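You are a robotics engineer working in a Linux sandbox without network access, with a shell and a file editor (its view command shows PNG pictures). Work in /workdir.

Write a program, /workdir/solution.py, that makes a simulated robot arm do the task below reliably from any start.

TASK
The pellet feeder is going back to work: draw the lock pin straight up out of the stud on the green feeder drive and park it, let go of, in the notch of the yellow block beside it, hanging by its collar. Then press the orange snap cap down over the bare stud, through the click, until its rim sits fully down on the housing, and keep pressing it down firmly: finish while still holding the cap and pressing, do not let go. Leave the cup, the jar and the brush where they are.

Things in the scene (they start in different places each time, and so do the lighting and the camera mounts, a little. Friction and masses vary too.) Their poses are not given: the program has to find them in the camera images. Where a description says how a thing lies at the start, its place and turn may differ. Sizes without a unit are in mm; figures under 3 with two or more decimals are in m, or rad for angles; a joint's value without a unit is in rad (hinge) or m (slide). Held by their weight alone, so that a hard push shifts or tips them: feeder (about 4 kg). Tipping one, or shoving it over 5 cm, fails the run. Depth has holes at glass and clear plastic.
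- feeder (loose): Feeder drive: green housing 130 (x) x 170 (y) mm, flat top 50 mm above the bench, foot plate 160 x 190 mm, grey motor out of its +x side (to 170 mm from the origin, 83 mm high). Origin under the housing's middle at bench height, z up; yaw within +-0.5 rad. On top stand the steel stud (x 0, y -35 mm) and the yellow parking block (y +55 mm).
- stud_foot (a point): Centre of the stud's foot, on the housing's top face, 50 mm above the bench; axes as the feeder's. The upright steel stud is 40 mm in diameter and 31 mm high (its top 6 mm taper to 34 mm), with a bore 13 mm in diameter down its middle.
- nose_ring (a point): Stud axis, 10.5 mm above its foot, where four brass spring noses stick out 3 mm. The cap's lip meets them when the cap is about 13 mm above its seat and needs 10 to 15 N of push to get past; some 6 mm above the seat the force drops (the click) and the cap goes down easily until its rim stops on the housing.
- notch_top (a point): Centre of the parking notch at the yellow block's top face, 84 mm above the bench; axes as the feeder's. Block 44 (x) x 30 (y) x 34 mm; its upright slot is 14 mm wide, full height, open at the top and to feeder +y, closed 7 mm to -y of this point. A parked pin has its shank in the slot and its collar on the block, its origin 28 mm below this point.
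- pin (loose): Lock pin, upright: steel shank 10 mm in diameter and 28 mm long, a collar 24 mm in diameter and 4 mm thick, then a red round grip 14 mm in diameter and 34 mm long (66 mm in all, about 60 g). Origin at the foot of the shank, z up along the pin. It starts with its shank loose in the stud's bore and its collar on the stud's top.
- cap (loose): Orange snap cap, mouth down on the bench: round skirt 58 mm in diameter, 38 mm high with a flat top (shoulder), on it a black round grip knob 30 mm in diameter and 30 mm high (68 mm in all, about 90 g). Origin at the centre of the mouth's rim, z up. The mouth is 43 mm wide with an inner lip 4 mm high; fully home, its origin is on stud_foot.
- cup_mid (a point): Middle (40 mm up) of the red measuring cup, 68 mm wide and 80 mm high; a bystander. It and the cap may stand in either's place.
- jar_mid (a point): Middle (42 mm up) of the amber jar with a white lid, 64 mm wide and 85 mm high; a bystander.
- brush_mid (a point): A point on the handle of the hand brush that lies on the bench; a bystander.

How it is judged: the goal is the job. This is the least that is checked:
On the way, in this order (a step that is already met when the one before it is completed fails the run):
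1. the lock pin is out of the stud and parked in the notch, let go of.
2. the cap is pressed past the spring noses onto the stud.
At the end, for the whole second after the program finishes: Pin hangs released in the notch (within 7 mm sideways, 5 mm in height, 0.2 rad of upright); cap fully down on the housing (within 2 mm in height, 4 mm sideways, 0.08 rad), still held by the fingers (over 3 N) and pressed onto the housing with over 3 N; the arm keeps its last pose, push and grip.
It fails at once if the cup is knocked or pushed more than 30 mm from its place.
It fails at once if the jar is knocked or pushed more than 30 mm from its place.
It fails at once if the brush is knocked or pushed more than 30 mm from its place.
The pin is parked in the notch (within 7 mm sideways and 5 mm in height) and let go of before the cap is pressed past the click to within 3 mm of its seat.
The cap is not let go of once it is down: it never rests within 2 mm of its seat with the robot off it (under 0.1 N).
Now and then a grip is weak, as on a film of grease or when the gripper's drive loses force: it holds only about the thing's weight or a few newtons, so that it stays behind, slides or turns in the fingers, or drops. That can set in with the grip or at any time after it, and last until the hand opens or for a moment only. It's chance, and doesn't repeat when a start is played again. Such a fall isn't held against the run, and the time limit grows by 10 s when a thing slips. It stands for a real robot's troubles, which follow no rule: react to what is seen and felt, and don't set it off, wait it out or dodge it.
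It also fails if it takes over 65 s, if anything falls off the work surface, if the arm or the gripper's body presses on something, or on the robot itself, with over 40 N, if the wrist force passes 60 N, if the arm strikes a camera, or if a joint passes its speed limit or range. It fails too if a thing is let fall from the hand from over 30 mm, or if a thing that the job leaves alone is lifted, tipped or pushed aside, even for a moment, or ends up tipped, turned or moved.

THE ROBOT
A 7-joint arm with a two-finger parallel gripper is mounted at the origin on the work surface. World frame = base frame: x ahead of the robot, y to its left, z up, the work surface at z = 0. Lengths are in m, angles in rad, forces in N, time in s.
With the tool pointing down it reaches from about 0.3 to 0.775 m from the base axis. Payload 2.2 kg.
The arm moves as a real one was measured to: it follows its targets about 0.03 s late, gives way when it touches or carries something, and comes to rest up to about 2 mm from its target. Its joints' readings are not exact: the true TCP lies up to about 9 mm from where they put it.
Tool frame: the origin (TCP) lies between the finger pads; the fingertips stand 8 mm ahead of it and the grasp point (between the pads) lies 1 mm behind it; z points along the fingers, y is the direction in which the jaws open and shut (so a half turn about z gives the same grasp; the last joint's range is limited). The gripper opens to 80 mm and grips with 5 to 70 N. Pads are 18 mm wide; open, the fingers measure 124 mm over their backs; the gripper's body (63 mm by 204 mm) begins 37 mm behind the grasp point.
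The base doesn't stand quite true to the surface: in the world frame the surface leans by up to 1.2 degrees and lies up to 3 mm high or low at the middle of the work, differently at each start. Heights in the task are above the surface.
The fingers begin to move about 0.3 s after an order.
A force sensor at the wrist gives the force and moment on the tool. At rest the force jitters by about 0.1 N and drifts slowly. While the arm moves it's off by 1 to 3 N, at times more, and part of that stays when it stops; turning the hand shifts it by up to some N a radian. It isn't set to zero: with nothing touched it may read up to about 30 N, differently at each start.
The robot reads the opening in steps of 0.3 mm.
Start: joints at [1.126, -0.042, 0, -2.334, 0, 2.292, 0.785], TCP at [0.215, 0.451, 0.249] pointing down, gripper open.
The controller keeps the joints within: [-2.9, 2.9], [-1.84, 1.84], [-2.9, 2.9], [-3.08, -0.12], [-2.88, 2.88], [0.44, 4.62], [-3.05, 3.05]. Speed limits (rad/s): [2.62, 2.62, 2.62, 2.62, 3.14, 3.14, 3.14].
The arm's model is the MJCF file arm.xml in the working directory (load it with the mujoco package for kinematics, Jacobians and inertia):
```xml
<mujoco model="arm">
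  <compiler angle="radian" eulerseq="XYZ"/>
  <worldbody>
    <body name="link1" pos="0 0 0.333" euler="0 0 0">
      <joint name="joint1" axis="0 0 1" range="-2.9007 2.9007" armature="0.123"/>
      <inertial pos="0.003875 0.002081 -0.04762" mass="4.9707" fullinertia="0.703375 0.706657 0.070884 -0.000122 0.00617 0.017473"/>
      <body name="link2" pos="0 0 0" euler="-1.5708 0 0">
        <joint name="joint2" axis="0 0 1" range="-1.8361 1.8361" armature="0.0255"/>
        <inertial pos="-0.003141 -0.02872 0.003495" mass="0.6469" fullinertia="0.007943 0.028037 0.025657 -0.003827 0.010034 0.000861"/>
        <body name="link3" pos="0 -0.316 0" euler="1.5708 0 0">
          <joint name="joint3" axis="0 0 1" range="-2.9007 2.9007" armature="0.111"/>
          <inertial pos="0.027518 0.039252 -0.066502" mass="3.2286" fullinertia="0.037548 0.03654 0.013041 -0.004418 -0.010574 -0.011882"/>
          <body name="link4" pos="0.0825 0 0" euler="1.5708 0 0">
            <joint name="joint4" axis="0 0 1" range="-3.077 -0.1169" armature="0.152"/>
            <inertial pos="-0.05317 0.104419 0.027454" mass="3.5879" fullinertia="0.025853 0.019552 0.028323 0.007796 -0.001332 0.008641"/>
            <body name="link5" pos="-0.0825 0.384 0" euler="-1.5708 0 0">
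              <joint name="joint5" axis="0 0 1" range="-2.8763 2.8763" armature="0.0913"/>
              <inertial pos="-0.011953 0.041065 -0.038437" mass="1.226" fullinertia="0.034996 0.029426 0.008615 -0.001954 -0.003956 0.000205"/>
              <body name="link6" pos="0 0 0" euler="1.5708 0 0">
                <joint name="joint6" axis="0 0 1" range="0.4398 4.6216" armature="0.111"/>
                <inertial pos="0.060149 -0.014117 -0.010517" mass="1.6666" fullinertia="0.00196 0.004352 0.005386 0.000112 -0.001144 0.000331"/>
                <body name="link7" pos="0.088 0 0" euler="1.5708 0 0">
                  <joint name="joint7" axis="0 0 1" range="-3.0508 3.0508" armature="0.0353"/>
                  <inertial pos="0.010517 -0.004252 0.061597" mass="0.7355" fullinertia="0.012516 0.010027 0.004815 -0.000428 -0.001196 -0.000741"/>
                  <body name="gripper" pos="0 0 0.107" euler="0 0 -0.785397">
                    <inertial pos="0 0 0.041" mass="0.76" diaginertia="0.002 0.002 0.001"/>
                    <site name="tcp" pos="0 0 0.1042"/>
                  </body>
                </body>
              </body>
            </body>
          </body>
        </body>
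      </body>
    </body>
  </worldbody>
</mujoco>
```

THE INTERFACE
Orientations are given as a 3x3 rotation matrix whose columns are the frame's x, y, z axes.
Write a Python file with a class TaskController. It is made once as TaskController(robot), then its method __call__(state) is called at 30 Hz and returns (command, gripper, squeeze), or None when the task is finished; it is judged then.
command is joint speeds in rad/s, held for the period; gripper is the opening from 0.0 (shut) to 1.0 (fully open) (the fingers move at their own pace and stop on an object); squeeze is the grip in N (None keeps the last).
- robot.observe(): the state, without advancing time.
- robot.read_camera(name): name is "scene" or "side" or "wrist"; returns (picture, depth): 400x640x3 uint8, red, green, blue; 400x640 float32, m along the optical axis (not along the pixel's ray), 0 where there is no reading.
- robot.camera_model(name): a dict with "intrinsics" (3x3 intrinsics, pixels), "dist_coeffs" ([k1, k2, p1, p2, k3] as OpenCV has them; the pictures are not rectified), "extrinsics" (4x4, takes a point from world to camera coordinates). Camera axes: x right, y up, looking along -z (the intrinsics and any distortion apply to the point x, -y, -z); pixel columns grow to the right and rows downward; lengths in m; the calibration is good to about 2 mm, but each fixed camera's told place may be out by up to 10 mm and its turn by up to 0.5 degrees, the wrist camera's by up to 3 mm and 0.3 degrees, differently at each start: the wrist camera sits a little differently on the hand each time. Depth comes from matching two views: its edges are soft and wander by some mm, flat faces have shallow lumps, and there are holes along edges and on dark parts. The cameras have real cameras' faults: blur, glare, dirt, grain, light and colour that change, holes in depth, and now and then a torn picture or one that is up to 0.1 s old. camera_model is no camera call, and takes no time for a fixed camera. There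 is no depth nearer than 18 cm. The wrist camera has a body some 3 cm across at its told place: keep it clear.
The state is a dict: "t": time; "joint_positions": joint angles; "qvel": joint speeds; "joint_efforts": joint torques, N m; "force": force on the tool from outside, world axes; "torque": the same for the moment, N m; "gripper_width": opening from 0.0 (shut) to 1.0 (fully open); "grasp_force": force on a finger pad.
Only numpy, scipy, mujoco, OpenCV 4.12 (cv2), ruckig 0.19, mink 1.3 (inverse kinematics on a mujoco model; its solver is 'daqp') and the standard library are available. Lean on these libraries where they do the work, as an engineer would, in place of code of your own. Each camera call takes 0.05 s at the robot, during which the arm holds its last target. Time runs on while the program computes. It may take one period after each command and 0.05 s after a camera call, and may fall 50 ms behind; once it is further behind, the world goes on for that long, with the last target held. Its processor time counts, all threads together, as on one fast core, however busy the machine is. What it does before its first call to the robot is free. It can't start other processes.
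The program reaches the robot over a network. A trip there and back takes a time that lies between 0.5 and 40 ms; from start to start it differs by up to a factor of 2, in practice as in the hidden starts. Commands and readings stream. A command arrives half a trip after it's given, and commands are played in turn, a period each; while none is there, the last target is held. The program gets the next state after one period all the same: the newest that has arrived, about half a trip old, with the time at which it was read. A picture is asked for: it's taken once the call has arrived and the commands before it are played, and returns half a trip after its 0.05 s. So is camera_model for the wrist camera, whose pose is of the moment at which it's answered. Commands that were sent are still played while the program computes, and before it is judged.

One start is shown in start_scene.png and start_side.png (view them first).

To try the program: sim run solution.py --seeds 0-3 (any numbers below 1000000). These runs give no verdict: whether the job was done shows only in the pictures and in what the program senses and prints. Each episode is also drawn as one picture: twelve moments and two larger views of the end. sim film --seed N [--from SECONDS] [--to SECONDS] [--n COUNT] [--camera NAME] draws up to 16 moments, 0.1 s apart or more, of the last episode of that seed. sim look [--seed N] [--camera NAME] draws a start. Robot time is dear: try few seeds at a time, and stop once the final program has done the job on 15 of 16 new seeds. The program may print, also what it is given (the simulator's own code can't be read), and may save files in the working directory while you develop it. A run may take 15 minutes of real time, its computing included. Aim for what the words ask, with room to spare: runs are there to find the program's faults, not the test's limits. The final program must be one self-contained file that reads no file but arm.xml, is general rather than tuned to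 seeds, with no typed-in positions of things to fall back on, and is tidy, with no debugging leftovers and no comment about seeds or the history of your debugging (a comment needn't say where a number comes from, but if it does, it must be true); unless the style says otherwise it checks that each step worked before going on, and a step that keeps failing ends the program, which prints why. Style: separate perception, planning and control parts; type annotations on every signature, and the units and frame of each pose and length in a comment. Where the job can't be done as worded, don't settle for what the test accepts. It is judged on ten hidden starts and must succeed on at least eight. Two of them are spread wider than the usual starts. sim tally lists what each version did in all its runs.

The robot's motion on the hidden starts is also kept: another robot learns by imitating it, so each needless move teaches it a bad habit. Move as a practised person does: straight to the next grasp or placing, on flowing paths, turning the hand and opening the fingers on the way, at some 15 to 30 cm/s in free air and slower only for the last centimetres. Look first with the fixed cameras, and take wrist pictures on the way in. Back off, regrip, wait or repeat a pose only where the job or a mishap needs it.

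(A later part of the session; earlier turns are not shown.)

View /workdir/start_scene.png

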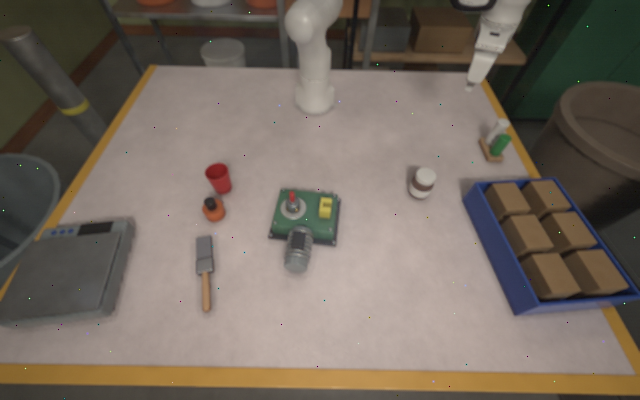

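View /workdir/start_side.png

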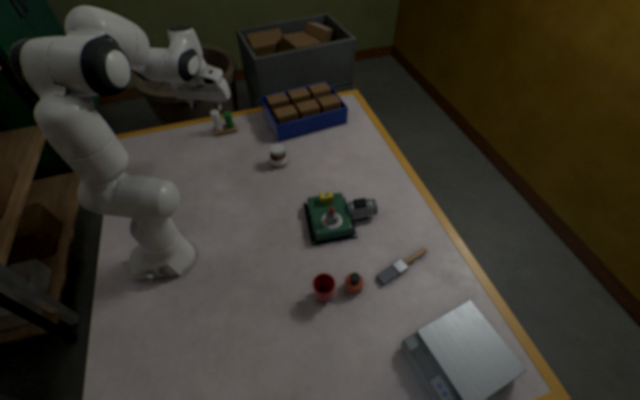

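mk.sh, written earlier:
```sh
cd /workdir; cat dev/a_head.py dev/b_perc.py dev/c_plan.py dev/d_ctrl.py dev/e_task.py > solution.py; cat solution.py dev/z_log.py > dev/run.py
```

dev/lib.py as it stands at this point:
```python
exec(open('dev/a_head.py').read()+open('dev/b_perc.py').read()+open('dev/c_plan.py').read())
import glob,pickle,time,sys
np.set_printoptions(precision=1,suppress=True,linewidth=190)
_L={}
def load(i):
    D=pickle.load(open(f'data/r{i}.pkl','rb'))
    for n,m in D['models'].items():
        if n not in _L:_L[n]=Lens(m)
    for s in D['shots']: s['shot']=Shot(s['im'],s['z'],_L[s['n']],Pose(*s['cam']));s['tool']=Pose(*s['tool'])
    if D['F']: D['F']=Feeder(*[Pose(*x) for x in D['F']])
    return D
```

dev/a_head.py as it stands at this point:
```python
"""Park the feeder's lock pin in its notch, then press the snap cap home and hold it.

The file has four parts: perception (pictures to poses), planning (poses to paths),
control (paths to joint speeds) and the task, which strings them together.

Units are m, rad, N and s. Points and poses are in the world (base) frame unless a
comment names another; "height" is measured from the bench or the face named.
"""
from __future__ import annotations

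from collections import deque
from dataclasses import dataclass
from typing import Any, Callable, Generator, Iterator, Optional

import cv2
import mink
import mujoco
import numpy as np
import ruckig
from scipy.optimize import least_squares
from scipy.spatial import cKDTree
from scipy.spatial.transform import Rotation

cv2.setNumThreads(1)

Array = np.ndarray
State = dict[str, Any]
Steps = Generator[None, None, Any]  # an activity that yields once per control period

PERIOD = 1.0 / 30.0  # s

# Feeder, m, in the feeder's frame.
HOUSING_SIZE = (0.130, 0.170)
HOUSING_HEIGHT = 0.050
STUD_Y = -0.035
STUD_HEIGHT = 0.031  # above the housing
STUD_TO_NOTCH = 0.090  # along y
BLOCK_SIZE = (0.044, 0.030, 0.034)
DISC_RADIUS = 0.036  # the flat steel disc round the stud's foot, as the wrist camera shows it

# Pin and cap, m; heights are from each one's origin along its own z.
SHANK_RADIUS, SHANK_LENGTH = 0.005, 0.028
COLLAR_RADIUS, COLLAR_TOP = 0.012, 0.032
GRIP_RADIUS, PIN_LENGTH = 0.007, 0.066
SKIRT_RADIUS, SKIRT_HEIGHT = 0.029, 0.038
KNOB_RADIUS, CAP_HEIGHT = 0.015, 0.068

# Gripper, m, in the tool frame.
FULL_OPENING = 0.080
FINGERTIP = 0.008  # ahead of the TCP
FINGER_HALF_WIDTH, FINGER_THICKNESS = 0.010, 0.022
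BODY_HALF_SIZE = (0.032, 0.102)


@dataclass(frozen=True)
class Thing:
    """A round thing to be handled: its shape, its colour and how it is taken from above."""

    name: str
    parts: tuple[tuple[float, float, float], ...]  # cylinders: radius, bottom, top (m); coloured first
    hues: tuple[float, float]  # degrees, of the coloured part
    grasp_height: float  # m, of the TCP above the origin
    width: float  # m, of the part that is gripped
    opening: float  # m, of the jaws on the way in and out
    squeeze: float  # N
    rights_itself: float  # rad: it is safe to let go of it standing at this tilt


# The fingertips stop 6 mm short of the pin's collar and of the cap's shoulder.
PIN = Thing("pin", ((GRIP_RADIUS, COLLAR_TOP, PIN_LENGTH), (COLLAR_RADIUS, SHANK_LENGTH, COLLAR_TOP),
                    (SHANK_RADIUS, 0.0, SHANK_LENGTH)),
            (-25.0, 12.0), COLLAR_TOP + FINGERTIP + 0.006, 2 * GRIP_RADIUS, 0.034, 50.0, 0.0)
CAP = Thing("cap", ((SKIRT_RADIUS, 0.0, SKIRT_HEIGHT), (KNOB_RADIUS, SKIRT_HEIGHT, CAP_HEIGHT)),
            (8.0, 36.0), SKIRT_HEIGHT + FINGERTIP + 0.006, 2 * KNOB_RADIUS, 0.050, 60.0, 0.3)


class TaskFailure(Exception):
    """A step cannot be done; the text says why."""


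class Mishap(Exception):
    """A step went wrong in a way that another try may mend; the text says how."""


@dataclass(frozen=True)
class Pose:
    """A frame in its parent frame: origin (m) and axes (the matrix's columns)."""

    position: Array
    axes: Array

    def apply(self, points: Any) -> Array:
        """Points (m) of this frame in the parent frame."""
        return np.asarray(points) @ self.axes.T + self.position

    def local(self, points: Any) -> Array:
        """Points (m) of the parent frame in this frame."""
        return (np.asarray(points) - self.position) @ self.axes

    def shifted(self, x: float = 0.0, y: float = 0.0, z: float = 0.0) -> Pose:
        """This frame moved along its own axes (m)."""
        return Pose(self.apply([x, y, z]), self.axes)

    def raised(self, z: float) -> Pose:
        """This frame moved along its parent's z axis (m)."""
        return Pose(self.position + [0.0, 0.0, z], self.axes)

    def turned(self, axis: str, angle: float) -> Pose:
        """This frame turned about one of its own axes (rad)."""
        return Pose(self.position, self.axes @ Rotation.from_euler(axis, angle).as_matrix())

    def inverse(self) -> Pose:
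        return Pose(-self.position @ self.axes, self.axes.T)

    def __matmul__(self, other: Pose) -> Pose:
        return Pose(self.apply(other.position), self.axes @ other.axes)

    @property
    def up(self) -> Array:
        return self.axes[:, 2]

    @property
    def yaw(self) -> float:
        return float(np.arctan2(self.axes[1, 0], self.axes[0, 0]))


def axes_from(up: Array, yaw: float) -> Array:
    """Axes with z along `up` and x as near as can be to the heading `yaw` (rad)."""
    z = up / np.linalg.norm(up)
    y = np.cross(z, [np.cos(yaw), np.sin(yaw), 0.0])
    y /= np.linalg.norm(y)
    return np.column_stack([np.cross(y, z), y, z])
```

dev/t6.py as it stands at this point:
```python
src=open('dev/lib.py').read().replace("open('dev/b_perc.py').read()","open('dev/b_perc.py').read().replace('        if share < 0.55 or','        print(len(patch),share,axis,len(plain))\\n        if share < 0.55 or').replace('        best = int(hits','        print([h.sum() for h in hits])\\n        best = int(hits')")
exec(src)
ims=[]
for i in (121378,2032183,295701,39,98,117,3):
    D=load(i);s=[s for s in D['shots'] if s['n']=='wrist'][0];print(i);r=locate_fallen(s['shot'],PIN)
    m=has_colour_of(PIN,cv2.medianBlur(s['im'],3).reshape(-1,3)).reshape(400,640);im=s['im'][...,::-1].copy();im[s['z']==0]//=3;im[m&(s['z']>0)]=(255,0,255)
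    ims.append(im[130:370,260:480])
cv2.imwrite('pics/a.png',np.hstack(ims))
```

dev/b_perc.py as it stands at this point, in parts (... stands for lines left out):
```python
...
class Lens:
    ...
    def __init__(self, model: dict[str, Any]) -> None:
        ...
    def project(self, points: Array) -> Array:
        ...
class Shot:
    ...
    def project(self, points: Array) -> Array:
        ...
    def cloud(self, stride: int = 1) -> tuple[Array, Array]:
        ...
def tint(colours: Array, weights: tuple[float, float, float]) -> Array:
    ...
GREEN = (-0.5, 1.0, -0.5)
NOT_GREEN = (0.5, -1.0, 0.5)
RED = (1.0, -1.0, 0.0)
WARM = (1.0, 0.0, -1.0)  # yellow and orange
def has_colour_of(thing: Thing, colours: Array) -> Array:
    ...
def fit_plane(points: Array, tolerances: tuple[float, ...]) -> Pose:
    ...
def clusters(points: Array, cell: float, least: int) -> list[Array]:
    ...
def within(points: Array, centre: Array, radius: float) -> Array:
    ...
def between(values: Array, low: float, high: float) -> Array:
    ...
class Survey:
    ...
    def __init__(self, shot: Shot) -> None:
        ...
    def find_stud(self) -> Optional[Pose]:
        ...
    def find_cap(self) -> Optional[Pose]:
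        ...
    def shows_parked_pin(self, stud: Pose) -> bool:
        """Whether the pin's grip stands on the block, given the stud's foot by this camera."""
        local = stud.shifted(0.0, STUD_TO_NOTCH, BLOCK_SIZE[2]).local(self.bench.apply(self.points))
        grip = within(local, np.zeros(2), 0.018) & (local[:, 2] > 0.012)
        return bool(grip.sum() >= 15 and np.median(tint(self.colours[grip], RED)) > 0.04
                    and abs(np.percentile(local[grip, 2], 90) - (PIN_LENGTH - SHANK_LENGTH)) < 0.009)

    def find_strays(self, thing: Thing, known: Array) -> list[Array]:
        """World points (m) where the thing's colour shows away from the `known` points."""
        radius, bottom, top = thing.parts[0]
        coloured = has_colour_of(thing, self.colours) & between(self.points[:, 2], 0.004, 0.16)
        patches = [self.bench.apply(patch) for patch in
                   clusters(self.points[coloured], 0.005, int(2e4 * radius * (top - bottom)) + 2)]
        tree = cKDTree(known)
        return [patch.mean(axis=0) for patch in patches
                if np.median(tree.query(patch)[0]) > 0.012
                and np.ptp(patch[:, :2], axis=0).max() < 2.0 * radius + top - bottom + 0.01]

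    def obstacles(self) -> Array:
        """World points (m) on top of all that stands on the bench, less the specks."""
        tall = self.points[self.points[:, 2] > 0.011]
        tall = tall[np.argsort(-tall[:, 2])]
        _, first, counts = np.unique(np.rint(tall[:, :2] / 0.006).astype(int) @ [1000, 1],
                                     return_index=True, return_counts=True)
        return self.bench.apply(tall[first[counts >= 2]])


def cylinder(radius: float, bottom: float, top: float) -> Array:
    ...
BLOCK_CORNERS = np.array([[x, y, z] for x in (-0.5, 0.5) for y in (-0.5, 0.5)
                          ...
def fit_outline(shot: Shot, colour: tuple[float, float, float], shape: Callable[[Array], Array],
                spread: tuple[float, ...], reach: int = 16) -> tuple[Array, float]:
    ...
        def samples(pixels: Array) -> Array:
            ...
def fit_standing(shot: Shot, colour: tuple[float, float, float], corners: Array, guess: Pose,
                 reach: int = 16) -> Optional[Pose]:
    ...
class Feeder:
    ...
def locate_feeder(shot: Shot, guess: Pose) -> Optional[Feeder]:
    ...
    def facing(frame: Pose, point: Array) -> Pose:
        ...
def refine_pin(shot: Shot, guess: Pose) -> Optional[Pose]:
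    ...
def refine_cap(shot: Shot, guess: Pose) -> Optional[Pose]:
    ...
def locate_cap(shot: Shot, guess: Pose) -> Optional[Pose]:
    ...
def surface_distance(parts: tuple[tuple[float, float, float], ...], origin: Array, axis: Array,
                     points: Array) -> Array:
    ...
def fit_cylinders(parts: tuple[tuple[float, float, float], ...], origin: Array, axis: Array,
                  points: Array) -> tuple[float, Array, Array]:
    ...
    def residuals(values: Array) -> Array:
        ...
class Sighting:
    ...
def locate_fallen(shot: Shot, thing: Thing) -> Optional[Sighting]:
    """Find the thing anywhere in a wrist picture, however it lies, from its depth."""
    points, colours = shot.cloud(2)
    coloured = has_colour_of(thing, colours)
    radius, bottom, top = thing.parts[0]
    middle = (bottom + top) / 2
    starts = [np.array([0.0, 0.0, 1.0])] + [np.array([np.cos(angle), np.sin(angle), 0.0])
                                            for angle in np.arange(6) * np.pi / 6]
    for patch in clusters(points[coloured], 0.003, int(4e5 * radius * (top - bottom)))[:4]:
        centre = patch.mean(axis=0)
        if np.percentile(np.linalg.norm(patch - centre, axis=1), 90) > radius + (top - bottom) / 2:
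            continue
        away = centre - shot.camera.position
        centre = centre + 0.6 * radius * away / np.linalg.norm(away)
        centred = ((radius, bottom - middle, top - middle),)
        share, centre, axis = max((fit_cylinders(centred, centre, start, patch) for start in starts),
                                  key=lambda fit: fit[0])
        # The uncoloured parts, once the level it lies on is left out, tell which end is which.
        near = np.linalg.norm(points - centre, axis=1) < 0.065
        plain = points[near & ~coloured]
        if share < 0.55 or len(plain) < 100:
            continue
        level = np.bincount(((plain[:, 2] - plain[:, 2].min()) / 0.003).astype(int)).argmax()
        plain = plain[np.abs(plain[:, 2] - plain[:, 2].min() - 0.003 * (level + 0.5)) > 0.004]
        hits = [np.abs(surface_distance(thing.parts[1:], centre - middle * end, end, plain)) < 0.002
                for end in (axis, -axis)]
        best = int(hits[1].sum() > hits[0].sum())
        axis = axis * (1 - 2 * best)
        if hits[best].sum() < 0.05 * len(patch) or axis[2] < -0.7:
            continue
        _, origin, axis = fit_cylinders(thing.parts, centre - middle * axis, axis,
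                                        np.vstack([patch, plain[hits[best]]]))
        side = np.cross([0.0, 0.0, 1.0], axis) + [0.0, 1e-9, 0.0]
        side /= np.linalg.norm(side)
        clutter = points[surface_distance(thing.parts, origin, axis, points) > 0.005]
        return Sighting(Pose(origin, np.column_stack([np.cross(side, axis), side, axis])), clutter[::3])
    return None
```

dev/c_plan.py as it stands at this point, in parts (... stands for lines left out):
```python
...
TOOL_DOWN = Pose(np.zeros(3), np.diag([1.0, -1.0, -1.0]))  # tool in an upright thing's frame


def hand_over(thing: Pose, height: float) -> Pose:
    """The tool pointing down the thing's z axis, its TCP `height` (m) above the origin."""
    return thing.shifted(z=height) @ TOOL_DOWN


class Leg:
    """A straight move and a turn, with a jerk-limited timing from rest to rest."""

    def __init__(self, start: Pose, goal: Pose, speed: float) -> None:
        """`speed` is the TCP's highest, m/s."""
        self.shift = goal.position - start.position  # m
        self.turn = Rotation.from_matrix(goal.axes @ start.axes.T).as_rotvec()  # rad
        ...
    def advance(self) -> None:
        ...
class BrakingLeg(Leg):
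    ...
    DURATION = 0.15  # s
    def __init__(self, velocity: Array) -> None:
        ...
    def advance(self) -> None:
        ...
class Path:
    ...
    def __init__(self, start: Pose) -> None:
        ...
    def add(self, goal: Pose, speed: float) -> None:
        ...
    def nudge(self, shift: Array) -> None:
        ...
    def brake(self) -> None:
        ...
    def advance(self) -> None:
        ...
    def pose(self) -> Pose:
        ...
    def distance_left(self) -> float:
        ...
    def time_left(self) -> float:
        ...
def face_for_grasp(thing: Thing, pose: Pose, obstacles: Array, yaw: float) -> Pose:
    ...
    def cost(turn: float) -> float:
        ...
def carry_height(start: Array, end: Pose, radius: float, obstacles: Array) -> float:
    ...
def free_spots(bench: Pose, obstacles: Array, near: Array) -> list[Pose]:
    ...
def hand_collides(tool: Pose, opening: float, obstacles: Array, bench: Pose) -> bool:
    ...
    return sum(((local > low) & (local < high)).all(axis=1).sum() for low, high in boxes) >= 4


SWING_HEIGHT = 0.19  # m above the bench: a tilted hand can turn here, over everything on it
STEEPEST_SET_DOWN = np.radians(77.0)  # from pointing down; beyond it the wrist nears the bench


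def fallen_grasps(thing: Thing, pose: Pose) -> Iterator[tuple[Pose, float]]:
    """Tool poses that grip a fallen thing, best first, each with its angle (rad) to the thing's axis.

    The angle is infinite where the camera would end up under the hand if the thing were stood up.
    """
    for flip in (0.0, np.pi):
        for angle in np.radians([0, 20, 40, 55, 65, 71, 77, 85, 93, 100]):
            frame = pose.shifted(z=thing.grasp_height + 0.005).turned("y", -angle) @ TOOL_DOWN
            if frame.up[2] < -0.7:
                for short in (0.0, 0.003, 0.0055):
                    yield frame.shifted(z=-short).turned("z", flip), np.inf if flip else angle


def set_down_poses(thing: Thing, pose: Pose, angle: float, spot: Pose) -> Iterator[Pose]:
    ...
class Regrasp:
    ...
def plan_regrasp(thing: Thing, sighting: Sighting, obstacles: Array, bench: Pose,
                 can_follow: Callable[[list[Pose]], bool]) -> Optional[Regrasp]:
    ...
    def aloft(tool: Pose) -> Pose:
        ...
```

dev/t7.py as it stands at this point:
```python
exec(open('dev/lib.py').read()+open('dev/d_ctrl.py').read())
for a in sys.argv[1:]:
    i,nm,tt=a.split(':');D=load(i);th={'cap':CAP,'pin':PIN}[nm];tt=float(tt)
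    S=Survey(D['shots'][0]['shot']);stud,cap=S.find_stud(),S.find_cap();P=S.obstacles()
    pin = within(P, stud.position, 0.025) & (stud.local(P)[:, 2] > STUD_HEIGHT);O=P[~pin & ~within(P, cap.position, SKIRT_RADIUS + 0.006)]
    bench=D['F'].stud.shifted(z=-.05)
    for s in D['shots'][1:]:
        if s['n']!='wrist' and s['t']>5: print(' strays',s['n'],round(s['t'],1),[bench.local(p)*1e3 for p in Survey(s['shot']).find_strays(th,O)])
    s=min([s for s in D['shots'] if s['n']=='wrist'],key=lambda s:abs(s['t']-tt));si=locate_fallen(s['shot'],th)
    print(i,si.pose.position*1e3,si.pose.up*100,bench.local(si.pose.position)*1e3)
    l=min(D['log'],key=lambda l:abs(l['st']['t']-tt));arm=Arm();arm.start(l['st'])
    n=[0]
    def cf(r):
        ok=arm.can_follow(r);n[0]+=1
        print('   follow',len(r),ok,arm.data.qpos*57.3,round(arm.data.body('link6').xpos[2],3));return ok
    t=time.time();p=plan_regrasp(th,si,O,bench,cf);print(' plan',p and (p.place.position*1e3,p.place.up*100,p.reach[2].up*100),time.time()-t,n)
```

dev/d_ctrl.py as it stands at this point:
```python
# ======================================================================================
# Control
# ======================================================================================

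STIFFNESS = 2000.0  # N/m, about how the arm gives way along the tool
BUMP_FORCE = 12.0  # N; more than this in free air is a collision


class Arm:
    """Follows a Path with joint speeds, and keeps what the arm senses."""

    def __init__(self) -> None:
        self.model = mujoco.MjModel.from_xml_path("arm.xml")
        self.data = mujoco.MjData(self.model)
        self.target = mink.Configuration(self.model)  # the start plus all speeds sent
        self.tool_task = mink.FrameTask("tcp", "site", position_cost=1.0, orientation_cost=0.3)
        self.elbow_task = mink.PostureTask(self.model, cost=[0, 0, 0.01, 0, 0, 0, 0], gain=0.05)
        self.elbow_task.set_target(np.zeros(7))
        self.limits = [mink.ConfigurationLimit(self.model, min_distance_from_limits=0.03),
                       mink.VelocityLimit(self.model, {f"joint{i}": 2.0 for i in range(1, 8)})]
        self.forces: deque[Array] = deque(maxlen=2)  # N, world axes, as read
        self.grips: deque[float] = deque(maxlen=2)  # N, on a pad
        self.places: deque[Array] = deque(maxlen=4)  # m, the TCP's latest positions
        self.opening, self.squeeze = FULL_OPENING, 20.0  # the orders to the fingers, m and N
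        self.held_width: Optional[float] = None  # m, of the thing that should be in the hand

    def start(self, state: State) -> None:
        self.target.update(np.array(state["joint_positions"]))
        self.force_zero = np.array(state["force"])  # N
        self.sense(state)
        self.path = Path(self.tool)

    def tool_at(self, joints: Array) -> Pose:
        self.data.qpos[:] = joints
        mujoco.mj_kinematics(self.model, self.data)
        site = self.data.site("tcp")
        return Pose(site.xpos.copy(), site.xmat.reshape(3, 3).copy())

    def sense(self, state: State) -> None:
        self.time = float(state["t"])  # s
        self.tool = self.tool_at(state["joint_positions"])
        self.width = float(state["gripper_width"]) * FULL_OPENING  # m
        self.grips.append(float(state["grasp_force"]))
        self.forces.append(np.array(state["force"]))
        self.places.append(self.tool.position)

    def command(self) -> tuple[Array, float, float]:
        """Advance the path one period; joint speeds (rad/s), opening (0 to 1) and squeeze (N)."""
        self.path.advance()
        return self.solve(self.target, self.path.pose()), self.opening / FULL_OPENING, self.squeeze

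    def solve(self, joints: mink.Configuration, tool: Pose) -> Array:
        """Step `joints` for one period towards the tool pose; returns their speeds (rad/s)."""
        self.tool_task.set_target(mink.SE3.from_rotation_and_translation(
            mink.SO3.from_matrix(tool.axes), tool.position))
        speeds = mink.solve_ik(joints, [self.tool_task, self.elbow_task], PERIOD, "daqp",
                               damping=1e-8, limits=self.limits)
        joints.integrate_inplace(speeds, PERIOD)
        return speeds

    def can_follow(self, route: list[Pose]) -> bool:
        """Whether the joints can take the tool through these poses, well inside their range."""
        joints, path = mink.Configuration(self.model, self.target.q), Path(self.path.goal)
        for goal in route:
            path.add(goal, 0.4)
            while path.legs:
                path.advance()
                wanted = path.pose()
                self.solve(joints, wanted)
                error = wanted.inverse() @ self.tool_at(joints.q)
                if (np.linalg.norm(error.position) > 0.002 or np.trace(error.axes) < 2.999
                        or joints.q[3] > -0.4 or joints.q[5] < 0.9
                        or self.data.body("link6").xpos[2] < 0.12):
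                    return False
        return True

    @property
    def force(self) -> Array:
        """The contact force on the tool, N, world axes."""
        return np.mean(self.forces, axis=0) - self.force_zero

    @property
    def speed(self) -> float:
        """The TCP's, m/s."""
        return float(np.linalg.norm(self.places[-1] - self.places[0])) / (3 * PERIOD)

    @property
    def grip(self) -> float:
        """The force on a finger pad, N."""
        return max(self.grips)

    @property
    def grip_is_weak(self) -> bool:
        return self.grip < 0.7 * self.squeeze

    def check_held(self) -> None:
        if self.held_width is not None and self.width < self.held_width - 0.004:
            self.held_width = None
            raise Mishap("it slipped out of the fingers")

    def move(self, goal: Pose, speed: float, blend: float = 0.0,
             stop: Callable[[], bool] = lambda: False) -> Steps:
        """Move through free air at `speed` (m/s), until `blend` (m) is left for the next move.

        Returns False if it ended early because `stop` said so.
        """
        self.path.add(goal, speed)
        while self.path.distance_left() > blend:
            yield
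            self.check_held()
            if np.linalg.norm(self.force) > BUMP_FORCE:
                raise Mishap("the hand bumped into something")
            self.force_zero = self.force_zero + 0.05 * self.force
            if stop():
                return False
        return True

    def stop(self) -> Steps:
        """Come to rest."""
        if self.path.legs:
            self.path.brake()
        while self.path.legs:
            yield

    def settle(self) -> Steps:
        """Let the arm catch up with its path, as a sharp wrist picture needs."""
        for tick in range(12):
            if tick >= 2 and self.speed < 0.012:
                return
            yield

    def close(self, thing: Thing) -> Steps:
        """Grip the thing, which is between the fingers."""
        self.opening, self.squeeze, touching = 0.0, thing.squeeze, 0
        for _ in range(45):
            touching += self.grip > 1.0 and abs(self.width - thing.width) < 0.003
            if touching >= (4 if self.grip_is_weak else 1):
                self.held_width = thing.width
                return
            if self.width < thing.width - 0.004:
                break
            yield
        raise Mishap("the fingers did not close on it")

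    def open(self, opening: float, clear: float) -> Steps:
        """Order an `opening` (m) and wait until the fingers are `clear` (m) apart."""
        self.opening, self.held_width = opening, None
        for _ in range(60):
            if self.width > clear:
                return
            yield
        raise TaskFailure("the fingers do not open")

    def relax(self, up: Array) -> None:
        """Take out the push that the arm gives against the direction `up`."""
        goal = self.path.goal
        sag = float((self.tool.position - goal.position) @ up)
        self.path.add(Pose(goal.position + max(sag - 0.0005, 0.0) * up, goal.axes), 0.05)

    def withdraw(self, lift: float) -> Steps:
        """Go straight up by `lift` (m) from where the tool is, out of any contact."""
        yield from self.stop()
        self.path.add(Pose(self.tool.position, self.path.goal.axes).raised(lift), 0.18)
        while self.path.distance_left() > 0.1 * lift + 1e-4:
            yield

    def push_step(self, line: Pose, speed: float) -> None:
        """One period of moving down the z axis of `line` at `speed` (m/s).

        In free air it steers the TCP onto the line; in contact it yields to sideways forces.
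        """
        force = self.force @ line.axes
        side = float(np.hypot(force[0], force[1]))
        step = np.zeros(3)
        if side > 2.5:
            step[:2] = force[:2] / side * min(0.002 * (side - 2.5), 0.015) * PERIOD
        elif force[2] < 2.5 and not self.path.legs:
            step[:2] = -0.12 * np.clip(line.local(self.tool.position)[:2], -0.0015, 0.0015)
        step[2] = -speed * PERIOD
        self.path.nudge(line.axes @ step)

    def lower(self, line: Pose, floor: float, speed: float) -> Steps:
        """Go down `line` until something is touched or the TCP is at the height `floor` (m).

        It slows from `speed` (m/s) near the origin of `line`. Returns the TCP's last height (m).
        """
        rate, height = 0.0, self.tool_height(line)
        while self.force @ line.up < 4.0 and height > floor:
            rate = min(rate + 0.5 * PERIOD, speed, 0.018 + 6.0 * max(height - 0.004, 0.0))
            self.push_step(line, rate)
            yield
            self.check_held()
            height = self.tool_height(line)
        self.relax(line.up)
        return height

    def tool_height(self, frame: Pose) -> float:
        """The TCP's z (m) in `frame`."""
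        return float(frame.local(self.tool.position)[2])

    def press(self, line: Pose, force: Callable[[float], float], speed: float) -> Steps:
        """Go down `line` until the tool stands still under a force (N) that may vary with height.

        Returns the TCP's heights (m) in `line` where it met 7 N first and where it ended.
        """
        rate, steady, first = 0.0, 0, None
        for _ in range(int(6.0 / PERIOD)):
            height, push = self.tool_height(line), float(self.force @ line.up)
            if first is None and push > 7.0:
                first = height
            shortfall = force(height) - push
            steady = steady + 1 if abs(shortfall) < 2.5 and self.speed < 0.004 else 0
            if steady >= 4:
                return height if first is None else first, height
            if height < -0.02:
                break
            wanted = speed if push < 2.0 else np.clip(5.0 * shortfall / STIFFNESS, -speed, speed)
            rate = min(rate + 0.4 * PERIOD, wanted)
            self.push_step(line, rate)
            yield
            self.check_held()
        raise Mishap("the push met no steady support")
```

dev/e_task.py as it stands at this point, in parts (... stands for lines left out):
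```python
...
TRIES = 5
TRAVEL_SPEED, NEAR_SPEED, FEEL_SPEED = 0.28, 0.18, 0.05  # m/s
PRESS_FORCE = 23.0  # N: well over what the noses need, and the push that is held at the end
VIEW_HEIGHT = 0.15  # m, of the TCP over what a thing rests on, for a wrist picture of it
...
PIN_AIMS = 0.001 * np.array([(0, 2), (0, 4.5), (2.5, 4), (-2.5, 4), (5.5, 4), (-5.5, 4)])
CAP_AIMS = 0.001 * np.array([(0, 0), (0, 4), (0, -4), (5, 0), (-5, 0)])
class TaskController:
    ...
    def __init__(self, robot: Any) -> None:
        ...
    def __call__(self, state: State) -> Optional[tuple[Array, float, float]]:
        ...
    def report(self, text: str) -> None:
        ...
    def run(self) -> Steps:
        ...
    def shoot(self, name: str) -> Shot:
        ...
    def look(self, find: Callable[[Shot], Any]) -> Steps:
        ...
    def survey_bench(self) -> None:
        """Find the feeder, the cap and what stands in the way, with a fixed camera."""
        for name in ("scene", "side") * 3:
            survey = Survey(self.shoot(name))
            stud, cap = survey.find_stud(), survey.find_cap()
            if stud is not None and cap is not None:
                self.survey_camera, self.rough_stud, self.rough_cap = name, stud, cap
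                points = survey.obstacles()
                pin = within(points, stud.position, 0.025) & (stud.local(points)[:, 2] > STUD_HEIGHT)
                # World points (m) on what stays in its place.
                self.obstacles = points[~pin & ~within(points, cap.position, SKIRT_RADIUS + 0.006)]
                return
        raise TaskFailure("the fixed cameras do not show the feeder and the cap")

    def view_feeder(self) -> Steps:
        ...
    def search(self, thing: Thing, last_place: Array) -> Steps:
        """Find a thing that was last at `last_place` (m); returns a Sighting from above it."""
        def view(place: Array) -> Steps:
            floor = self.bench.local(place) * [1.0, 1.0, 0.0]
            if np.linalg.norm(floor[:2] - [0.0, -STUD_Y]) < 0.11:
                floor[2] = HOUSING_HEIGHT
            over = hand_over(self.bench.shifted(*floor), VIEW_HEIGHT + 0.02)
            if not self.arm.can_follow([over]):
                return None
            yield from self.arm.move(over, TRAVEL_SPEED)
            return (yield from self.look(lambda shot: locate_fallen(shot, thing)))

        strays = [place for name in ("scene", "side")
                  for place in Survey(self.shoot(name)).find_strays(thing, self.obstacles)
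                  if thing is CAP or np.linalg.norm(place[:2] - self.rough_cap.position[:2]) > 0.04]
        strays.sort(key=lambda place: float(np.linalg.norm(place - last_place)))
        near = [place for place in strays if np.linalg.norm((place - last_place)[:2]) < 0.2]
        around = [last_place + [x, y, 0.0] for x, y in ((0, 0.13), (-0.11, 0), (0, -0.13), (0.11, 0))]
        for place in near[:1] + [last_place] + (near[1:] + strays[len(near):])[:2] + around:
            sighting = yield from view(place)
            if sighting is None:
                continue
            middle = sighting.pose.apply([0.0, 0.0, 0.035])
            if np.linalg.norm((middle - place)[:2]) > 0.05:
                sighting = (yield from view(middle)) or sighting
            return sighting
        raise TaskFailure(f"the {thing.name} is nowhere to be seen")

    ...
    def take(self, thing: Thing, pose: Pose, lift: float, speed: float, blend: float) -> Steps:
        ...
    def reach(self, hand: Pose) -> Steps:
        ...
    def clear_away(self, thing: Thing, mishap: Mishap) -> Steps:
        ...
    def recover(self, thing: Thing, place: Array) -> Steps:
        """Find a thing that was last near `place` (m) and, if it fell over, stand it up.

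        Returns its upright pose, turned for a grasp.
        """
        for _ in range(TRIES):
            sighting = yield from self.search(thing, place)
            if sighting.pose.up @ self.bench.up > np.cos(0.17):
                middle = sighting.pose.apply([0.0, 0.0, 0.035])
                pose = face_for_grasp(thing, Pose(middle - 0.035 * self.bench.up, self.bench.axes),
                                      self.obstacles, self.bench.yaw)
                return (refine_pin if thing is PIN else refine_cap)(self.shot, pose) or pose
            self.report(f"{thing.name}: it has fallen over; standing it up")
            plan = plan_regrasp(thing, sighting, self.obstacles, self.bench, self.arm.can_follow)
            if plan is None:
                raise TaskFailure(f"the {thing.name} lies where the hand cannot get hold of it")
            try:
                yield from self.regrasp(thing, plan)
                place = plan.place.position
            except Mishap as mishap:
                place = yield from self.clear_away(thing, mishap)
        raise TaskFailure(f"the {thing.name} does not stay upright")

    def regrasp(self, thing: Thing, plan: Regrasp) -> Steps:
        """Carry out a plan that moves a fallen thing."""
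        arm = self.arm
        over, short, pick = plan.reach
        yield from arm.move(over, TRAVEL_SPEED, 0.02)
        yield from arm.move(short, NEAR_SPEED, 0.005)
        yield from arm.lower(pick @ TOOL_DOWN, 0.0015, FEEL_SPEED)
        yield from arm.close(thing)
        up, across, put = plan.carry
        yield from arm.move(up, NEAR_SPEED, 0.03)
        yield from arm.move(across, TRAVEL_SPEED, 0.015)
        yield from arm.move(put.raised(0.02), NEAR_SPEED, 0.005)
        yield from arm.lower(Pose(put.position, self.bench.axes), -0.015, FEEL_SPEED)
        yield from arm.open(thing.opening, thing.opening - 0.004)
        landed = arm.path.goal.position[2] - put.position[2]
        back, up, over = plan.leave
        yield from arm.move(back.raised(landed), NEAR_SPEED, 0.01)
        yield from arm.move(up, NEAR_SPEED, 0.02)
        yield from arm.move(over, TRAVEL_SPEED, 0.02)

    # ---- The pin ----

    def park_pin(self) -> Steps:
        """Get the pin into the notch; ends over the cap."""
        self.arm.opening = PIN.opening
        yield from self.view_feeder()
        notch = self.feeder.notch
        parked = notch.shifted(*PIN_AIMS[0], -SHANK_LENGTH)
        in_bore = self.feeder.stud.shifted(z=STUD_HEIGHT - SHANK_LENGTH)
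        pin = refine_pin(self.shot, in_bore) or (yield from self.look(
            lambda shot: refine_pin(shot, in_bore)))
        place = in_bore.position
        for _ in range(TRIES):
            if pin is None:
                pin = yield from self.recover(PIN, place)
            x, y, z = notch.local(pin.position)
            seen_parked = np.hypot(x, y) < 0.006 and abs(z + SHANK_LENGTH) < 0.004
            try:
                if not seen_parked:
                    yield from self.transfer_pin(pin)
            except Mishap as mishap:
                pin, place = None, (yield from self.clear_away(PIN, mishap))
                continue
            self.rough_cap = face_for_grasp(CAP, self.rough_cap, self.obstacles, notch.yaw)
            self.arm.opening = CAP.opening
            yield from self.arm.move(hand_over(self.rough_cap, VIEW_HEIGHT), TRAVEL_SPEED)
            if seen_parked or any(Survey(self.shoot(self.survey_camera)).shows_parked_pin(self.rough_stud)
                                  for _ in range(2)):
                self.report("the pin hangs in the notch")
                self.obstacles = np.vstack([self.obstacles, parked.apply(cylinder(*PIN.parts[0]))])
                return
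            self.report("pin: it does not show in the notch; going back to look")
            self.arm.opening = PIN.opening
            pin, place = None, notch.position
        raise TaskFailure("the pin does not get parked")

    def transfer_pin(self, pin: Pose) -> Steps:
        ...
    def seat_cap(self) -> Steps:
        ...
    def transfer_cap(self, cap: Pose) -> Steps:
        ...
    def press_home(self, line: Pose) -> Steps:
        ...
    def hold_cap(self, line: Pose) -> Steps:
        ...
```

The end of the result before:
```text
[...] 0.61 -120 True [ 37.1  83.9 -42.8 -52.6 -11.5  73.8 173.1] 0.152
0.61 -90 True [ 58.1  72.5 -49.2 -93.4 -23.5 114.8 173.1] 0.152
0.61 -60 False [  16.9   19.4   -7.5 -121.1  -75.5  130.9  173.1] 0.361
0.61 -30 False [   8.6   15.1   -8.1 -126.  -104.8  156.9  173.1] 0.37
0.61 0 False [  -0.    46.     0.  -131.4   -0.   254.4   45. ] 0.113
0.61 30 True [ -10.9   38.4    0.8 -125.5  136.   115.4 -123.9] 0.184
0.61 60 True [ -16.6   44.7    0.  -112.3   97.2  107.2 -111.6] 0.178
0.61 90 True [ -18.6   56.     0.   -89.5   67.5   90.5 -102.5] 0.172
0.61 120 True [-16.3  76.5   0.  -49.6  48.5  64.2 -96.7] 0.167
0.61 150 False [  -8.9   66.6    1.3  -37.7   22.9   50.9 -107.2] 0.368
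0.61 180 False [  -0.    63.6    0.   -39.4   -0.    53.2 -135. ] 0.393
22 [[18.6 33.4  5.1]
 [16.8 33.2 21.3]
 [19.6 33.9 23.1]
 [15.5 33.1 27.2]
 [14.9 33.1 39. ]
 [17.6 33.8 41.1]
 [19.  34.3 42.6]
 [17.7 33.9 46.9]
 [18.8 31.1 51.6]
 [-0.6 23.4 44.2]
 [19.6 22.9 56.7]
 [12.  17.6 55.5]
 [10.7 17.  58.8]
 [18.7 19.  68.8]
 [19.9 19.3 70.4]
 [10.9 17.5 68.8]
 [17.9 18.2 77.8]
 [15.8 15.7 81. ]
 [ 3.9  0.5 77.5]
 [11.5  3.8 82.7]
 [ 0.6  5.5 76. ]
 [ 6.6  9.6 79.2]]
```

```bash
cd /workdir; python - <<'E'
s=open('dev/a_head.py').read()
s=s.replace("from dataclasses import dataclass","from dataclasses import dataclass, replace")
s=s.replace('''0.050, 60.0, 0.3)
''','''0.050, 60.0, 0.3)
CAP_BY_SKIRT = replace(CAP, grasp_height=0.014, width=2 * SKIRT_RADIUS, opening=0.078)
''')
open('dev/a_head.py','w').write(s)

s=open('dev/b_perc.py').read()
a=s.index("    def find_strays");b=s.index("    def obstacles(self")
s=s[:a]+'''    def find_strays(self, thing: Thing, known: Array) -> list[Array]:
        """World points (m) where the thing's colour shows, other than on or under `known` points."""
        radius, bottom, top = thing.parts[0]
        coloured = has_colour_of(thing, self.colours) & between(self.points[:, 2], 0.004, 0.16)
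        tree = cKDTree(np.vstack([known - [0.0, 0.0, drop] for drop in np.arange(0.0, 0.08, 0.01)]))
        least = int(2e4 * radius * (top - bottom)) + 2
        return [self.bench.apply(patch.mean(axis=0))
                for patch in clusters(self.points[coloured], 0.005, least)
                if patch[:, 2].max() > radius
                and np.median(tree.query(self.bench.apply(patch))[0]) > 0.012
                and np.ptp(patch[:, :2], axis=0).max() < 2.0 * radius + top - bottom + 0.01]

'''+s[b:]
s=s.replace('''        clutter = points[surface_distance(thing.parts, origin, axis, points) > 0.005]
        return Sighting(Pose(origin, np.column_stack([np.cross(side, axis), side, axis])), clutter[::3])
''','''        # Close to the thing, depth edges are smeared: only smooth surfaces count as clutter there.
        steps = cv2.morphologyEx(shot.depth, cv2.MORPH_GRADIENT, np.ones((5, 5), np.uint8))
        smooth, _ = replace(shot, depth=shot.depth * (steps < 0.004)).cloud(3)
        clutter = np.vstack([cloud[between(surface_distance(thing.parts, origin, axis, cloud), *span)]
                             for cloud, span in ((smooth, (0.005, 0.022)), (points[::3], (0.022, 1.0)))])
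        return Sighting(Pose(origin, np.column_stack([np.cross(side, axis), side, axis])), clutter)
''')
open('dev/b_perc.py','w').write(s)

s=open('dev/c_plan.py').read()
a=s.index("def fallen_grasps")
s=s[:a]+'''def swing(start: Pose, goal: Pose) -> list[Pose]:
    """Tool poses up to `goal` that turn the hand the way round that its last joint allows."""
    def heading(tool: Pose) -> tuple[float, float]:
        bearing = float(np.arctan2(tool.position[1], tool.position[0]))
        yaw = float(np.arctan2(tool.axes[0, 1], -tool.axes[1, 1]))
        return bearing, (yaw - bearing + 2.36) % (2.0 * np.pi) - 2.36

    first, last = np.array(heading(start)), np.array(heading(goal))
    if abs(last[1] - first[1]) < 0.6:
        return [goal]
    # A steeply tilted hand is only turned while it points down.
    shares = np.linspace(0.0, 1.0, 2 + int(abs(last[1] - first[1]) / 2.2))
    shares = shares[int(start.up[2] < -0.65):len(shares) - int(goal.up[2] < -0.65)]
    return [Pose(start.position + share * (goal.position - start.position), TOOL_DOWN.axes)
            .turned("z", -float(np.sum(first + share * (last - first)))) for share in shares] + [goal]


def fallen_grasps(thing: Thing, pose: Pose, obstacles: Array,
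                  bench: Pose) -> Iterator[tuple[Thing, Pose, float]]:
    """Free grasps of a fallen thing, best first: the grip, the tool pose, the tool's angle to its axis.

    The angle (rad) is infinite for a grasp that can move the thing but not stand it up.
    """
    ways = [(thing, 0.0), (thing, np.pi)]
    if thing is CAP:
        ways += [(CAP_BY_SKIRT, 0.0), (CAP_BY_SKIRT, np.pi)]
    for grip, flip in ways:
        angles = (0, 20, 40, 55, 65, 71, 77, 85, 93, 100) if grip is thing else (90, 105, 120, 135, 75)
        for angle in np.radians(angles):
            frame = pose.shifted(z=grip.grasp_height + 0.005).turned("y", -angle) @ TOOL_DOWN
            if frame.up[2] > -0.75:
                continue
            for short in (0.0, 0.003, 0.0055):
                pick = frame.shifted(z=-short).turned("z", flip)
                above = pick.shifted(z=-0.035)
                if not any(hand_collides(tool, grip.opening, obstacles, bench) for tool in
                           (pick, pick.shifted(z=-0.015), above, pick.raised(0.02), above.raised(0.04))):
                    yield grip, pick, angle if grip is thing and not flip else np.inf
                    break


def set_down_poses(thing: Thing, pose: Pose, angle: float, spot: Pose) -> Iterator[Pose]:
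    """Poses for a fallen thing on `spot`: standing if the grasp's `angle` (rad) allows, else lying."""
    outline = np.vstack([cylinder(*part) for part in thing.parts])
    tilt = max(angle - STEEPEST_SET_DOWN, 0.0)
    if tilt > thing.rights_itself + 1e-6:
        tilt = float(np.arccos(pose.up[2]))
    # The hand points to the arm's left: that keeps the wrist high and its joints in range.
    for heading in np.radians([90, 65, 115]):
        placed = spot.turned("z", heading).turned("y", tilt)
        yield placed.raised(-float(spot.local(placed.apply(outline))[:, 2].min()))


@dataclass(frozen=True)
class Regrasp:
    """Tool poses that take a fallen thing and set it down in a better pose."""

    grip: Thing
    reach: list[Pose]  # the last one is the grasp
    carry: list[Pose]  # the last one has the thing on the bench
    leave: list[Pose]  # the last one looks down on it
    place: Pose  # the thing's new pose


def plan_regrasp(thing: Thing, sighting: Sighting, start: Pose, obstacles: Array, bench: Pose,
                 can_follow: Callable[[list[Pose]], bool]) -> Optional[Regrasp]:
    """The first way to right a fallen thing that is free and that the arm can follow from `start`."""
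    def aloft(tool: Pose) -> Pose:
        return tool.raised(SWING_HEIGHT - bench.local(tool.position)[2])

    pose = sighting.pose
    around = np.vstack([sighting.clutter, obstacles[~within(obstacles, pose.position, 0.07)]])
    spots = free_spots(bench, obstacles, pose.position)
    for grip, pick, angle in fallen_grasps(thing, pose, around, bench):
        above = pick.shifted(z=-0.035)
        reach = swing(start, aloft(above)) + [above, pick]
        if not can_follow(reach):
            continue
        places = ((spot, place, place @ pose.inverse() @ pick)
                  for spot in spots for place in set_down_poses(thing, pose, angle, spot))
        free = ((spot, place, put) for spot, place, put in places
                if not any(hand_collides(tool, grip.opening + 0.02, obstacles, bench)
                           for tool in (put, put.shifted(z=-0.045))))
        for spot, place, put in islice(free, 4):
            back = put.shifted(z=-0.045)
            carry = [aloft(pick)] + swing(aloft(pick), aloft(put)) + [put]
            leave = [back, aloft(back)] + swing(aloft(back), view_over(bench, spot.position))
            if can_follow(reach + carry + leave):
                return Regrasp(grip, reach, carry, leave, place)
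    return None


'''
s=s.replace('''class Leg:''','''def view_over(bench: Pose, place: Array) -> Pose:
    """The tool pose for a wrist picture of what lies at `place` (m), on the bench or the housing.

    `bench` is the frame on the bench under the stud, with the feeder's axes.
    """
    x, y, _ = bench.local(place)
    on_housing = np.hypot(x, y + STUD_Y) < 0.11
    return hand_over(bench.shifted(x, y, HOUSING_HEIGHT * on_housing), 0.17)


class Leg:''',1)
open('dev/c_plan.py','w').write(s)
s=open('dev/a_head.py').read().replace("from typing","from itertools import islice\nfrom typing");open('dev/a_head.py','w').write(s)

s=open('dev/d_ctrl.py').read()
s=s.replace("Path(self.path.goal)","Path(self.path.pose())")
open('dev/d_ctrl.py','w').write(s)

s=open('dev/e_task.py').read()
a=s.index("            floor = self.bench.local(place)");b=s.index("            if not self.arm.can_follow([over])")
s=s[:a]+"            over = view_over(self.bench, place)\n"+s[b:]
s=s.replace('''        strays = [place for name''','''        while self.arm.path.legs:
            yield
        strays = [place for name''')
s=s.replace('''            plan = plan_regrasp(thing, sighting, self.obstacles, self.bench, self.arm.can_follow)
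''','''            plan = plan_regrasp(thing, sighting, self.arm.path.goal, self.obstacles, self.bench,
                                self.arm.can_follow)
''').replace("self.regrasp(thing, plan)","self.regrasp(plan)")
a=s.index("    def regrasp(self");b=s.index("    # ---- The pin")
s=s[:a]+'''    def regrasp(self, plan: Regrasp) -> Steps:
        """Carry out a plan that moves a fallen thing."""
        arm, grip = self.arm, plan.grip

        def follow(route: list[Pose], last_blend: float) -> Steps:
            for goal in route[:-1]:
                yield from arm.move(goal, TRAVEL_SPEED, 0.015)
            yield from arm.move(route[-1], NEAR_SPEED, last_blend)

        opening, arm.opening = arm.opening, grip.opening
        pick, put = plan.reach[-1], plan.carry[-1]
        yield from follow(plan.reach[:-1], 0.004)
        yield from arm.lower(pick @ TOOL_DOWN, 0.001, FEEL_SPEED)
        yield from arm.close(grip)
        yield from follow(plan.carry[:-1] + [put.raised(0.02)], 0.004)
        yield from arm.lower(Pose(put.position, self.bench.axes), -0.015, FEEL_SPEED)
        yield from arm.open(grip.opening, grip.opening - 0.004)
        landed = arm.path.goal.position[2] - put.position[2]
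        yield from follow([plan.leave[0].raised(landed)] + plan.leave[1:], 0.0)
        arm.opening = opening

'''+s[b:]
open('dev/e_task.py','w').write(s)
s=open('dev/t7.py').read().replace("plan_regrasp(th,si,O","plan_regrasp(th,si,arm.tool,O").replace("p.reach[2]","p.reach[-1]").replace("(p.place.position*1e3,","(p.grip.width,p.place.position*1e3,");open('dev/t7.py','w').write(s)
E
sh dev/mk.sh; OMP_NUM_THREADS=1 python dev/t7.py 1691498:cap:17.1 977243:cap:16.1 295701:cap:14.5 121378:pin:7.8 2032183:pin:7.4| sed 's/array//g'
```

```text
 strays scene 8.6 [([ 216.5, -199. ,   42.3])]
 strays scene 13.0 [([   4.2, -173.6,   49.1])]
 strays side 13.0 [([  -6.3, -188.3,   45.4])]
1691498 [ 405.  -119.7   39.2] [ 61.9 -66.6 -41.6] [ -30.8 -160.4   41.8]
   follow 3 True [ -17.9   21.4   -0.  -141.8   10.8  154.4   64.1] 0.253
   follow 9 True [ -21.    -8.5    0.  -155.8   -1.6  147.4   24.2] 0.379
 plan (0.058, ([ 372.2, -146.5,   40.2]), ([ 33.1,  84. , -43. ]), ([-11.3,  12.2, -98.6])) 0.20525026321411133 [2]
 strays scene 9.9 [([-135.2, -470.1,   33.5])]
 strays scene 14.6 [([ 157.9, -174.5,   58.5])]
 strays side 14.6 [([ 146.2, -188.3,   51.5])]
977243 [ 718.2 -166.8   23.1] [-91.1  41.2   2.4] [ 169.  -183.    27.7]
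   follow 4 True [ -12.8   54.6    0.   -80.3    0.4  133.5 -123.8] 0.237
   follow 10 True [ -13.6   12.7   -0.  -126.9   -2.   138.2   51. ] 0.384
 plan (0.058, ([ 523.2, -133.6,   29.5]), ([24.8, 96.9,  0.1]), ([  -2.2,    1. , -100. ])) 0.20141339302062988 [2]
 strays scene 8.4 [([  81. , -260.2,   34.9])]
 strays scene 12.4 [([ -44.1, -135.4,   41.5])]
 strays side 12.4 [([ -62.3, -155.2,   40.1])]
 strays scene 28.2 [([ -30.4, -141. ,   43.3])]
 strays side 28.2 [([ -40.4, -156.4,   39.4])]
295701 [435.6  -7.3  21.1] [-38.9  92.1   1.2] [ -79.8 -171.3   27.8]
   follow 3 True [   4.6   20.    -0.  -146.4  -67.   161.1    1.6] 0.248
   follow 11 True [  -0.4   -7.8    0.  -156.     1.5  148.3   42.9] 0.374
 plan (0.03, ([400. ,   0.1,  -6.7]), ([ -0.2,  -1.3, 100. ]), ([ 12.2, -28.9, -94.9])) 0.11684727668762207 [2]
 strays scene 6.5 [([  7.2, 241.4,  13.6]), ([ -32. , -334.3,   21.5]), ([ -53.2, -346.7,   38.8])]
 strays side 6.5 [([ 10.4, 252.3,  23.1]), ([ -42.2, -374.2,   20.2])]
 strays scene 19.3 [([ -33. , -343.9,   26.5]), ([-182.9,   55.8,   11.3])]
 strays side 19.3 [([-181.9,   63.8,   21.7]), ([ -45.1, -377.1,   21.3])]
121378 [596.1 358.4   8.2] [-14.1 -98.1 -13.4] [  1.7 292.9  16.1]
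   follow 3 True [  27.    45.9    0.  -103.3   43.6  155.2  131.2] 0.206
   follow 12 True [  28.4   -7.5    0.  -154.     0.6  145.1   80.5] 0.382
 plan (0.014, ([351. , 191.8,  -0.8]), ([  2.5,   0.6, 100. ]), ([  5. ,  35. , -93.5])) 0.13556551933288574 [2]
 strays scene 6.4 [([-0.7, 62.7, 83.1])]
 strays side 6.4 [([-5.5, 55.1, 79.2]), ([-107.2, -411.2,   53. ])]
 strays scene 17.4 [([-153.9,   61.1,   51.4])]
 strays side 17.4 [([-109.7, -415.4,   33.1])]
2032183 [634.6 110.5  50.6] [32.7 74.3 58.4] [-1.3 21.3 52.5]
   follow 3 True [ 19.8  54.6   0.  -70.6 -24.5  99.2   8.1] 0.294
   follow 10 True [  21.8   12.5   -0.  -128.    -1.   139.7   89.8] 0.38
 plan (0.014, ([502.5, 197.8,  -2.2]), ([  0.8,   1.5, 100. ]), ([-22.7, -51.6, -82.6])) 0.08831954002380371 [2]
```

```bash
cd /workdir; python - <<'E'
s=open('dev/e_task.py').read()
s=s.replace('''                pin = within(points, stud.position, 0.025) & (stud.local(points)[:, 2] > STUD_HEIGHT)
                # World points (m) on what stays in its place.
                self.obstacles = points[~pin & ~within(points, cap.position, SKIRT_RADIUS + 0.006)]
''','''                pin = within(points, stud.position, 0.025) & (stud.local(points)[:, 2] > STUD_HEIGHT)
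                # World points (m) on all but the thing being handled, and on all but pin and cap.
                self.obstacles = points[~pin]
                self.fixtures = points[~pin & ~within(points, cap.position, SKIRT_RADIUS + 0.008)]
''')
s=s.replace('''find_strays(thing, self.obstacles)
                  if thing is CAP or np.linalg.norm(place[:2] - self.rough_cap.position[:2]) > 0.04]''','''find_strays(thing, self.obstacles)]''')
s=s.replace("face_for_grasp(CAP, self.rough_cap, self.obstacles,","face_for_grasp(CAP, self.rough_cap, self.fixtures,")
s=s.replace("np.vstack([self.obstacles, parked.apply","np.vstack([self.fixtures, parked.apply")
open('dev/e_task.py','w').write(s)
s=open('dev/c_plan.py').read()
a=s.index("def set_down_poses");b=s.index("@dataclass(frozen=True)\nclass Regrasp")
s=s[:a]+'''def set_down_poses(thing: Thing, pose: Pose, angle: float, spot: Pose, obstacles: Array) -> Iterator[Pose]:
    """Poses for a fallen thing on `spot`: standing, if the grasp's `angle` (rad) allows that,
    or else lying so that a second grasp can stand it up."""
    steepest = STEEPEST_SET_DOWN + thing.rights_itself + 1e-6
    outline = np.vstack([cylinder(*part) for part in thing.parts])
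    stands = angle < steepest
    tilt = max(angle - STEEPEST_SET_DOWN, 0.0) if stands else float(np.arccos(pose.up[2]))
    # The hand points to the arm's left: that keeps the wrist high and its joints in range.
    for heading in np.radians([90, 65, 115]):
        placed = spot.turned("z", heading).turned("y", tilt)
        placed = placed.raised(-float(spot.local(placed.apply(outline))[:, 2].min()))
        if stands or any(second < steepest for _, _, second in
                         islice(fallen_grasps(thing, placed, obstacles, spot), 1)):
            yield placed


'''+s[b:]
s=s.replace('''                  for spot in spots for place in set_down_poses(thing, pose, angle, spot))''','''                  for spot in spots for place in set_down_poses(thing, pose, angle, spot, obstacles))''')
open('dev/c_plan.py','w').write(s)
E
sh dev/mk.sh; . dev/inj.sh; inj "'','drop',(.7,1.2),(.6,1.9),.25"; sim run dev/inj.py --seeds 20,21,23,24,25 | grep -v drawn
```

```text
seed 20: ran (49.4 s, 0.42 s of it while the program computed)
  peaks (forces smoothed over 0.04 s; joint_speed as a share of its limit): {'wrist_N': 23.48, 'joint_speed': 0.49}
  printed:
    inject cap drop 1.5
      8.6 s  the pin hangs in the notch
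     12.1 s  cap: it slipped out of the fingers
     14.5 s  cap: it has fallen over; standing it up
     26.6 s  cap: it has fallen over; standing it up
     43.1 s  cap: the grip went weak; setting it down to grip again
     48.0 s  the cap is seated (-1.2 mm), held with 60 N and pressed with 24 N
    log 1691498
seed 21: ran (52.98 s, 0.54 s of it while the program computed)
  peaks (forces smoothed over 0.04 s; joint_speed as a share of its limit): {'wrist_N': 23.02, 'joint_speed': 0.46}
  printed:
    inject cap drop 1.78
      4.3 s  pin: the grip went weak; setting it down to grip again
     11.8 s  the pin hangs in the notch
     15.5 s  cap: it slipped out of the fingers
     18.1 s  cap: it has fallen over; standing it up
     31.3 s  cap: it has fallen over; standing it up
     51.6 s  the cap is seated (+0.8 mm), held with 60 N and pressed with 23 N
    log 977243
seed 23: ran (34.95 s, 0.18 s of it while the program computed)
  peaks (forces smoothed over 0.04 s; joint_speed as a share of its limit): {'wrist_N': 21.02, 'joint_speed': 0.58}
  printed:
    inject pin drop 0.99
      5.4 s  pin: it slipped out of the fingers
      7.6 s  pin: it has fallen over; standing it up
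     28.0 s  the pin hangs in the notch
     33.6 s  the cap is seated (-2.2 mm), held with 60 N and pressed with 22 N
    log 2032183
seed 24: ran (34.42 s, 0.28 s of it while the program computed)
  peaks (forces smoothed over 0.04 s; joint_speed as a share of its limit): {'wrist_N': 22.39, 'joint_speed': 0.46}
  printed:
    inject cap drop 1.13
      8.5 s  the pin hangs in the notch
     11.5 s  cap: it slipped out of the fingers
     13.8 s  cap: it has fallen over; standing it up
     33.1 s  the cap is seated (+2.7 mm), held with 60 N and pressed with 22 N
    log 295701
seed 25: ran (42.27 s, 0.23 s of it while the program computed)
  peaks (forces smoothed over 0.04 s; joint_speed as a share of its limit): {'wrist_N': 21.44, 'joint_speed': 0.45}
  printed:
    inject pin drop 1.16
      5.5 s  pin: it slipped out of the fingers
      8.0 s  pin: it has fallen over; standing it up
     33.8 s  the pin hangs in the notch
     35.5 s  cap: the grip went weak; setting it down to grip again
     41.0 s  the cap is seated (-1.6 mm), held with 60 N and pressed with 22 N
    log 121378
5 run
```

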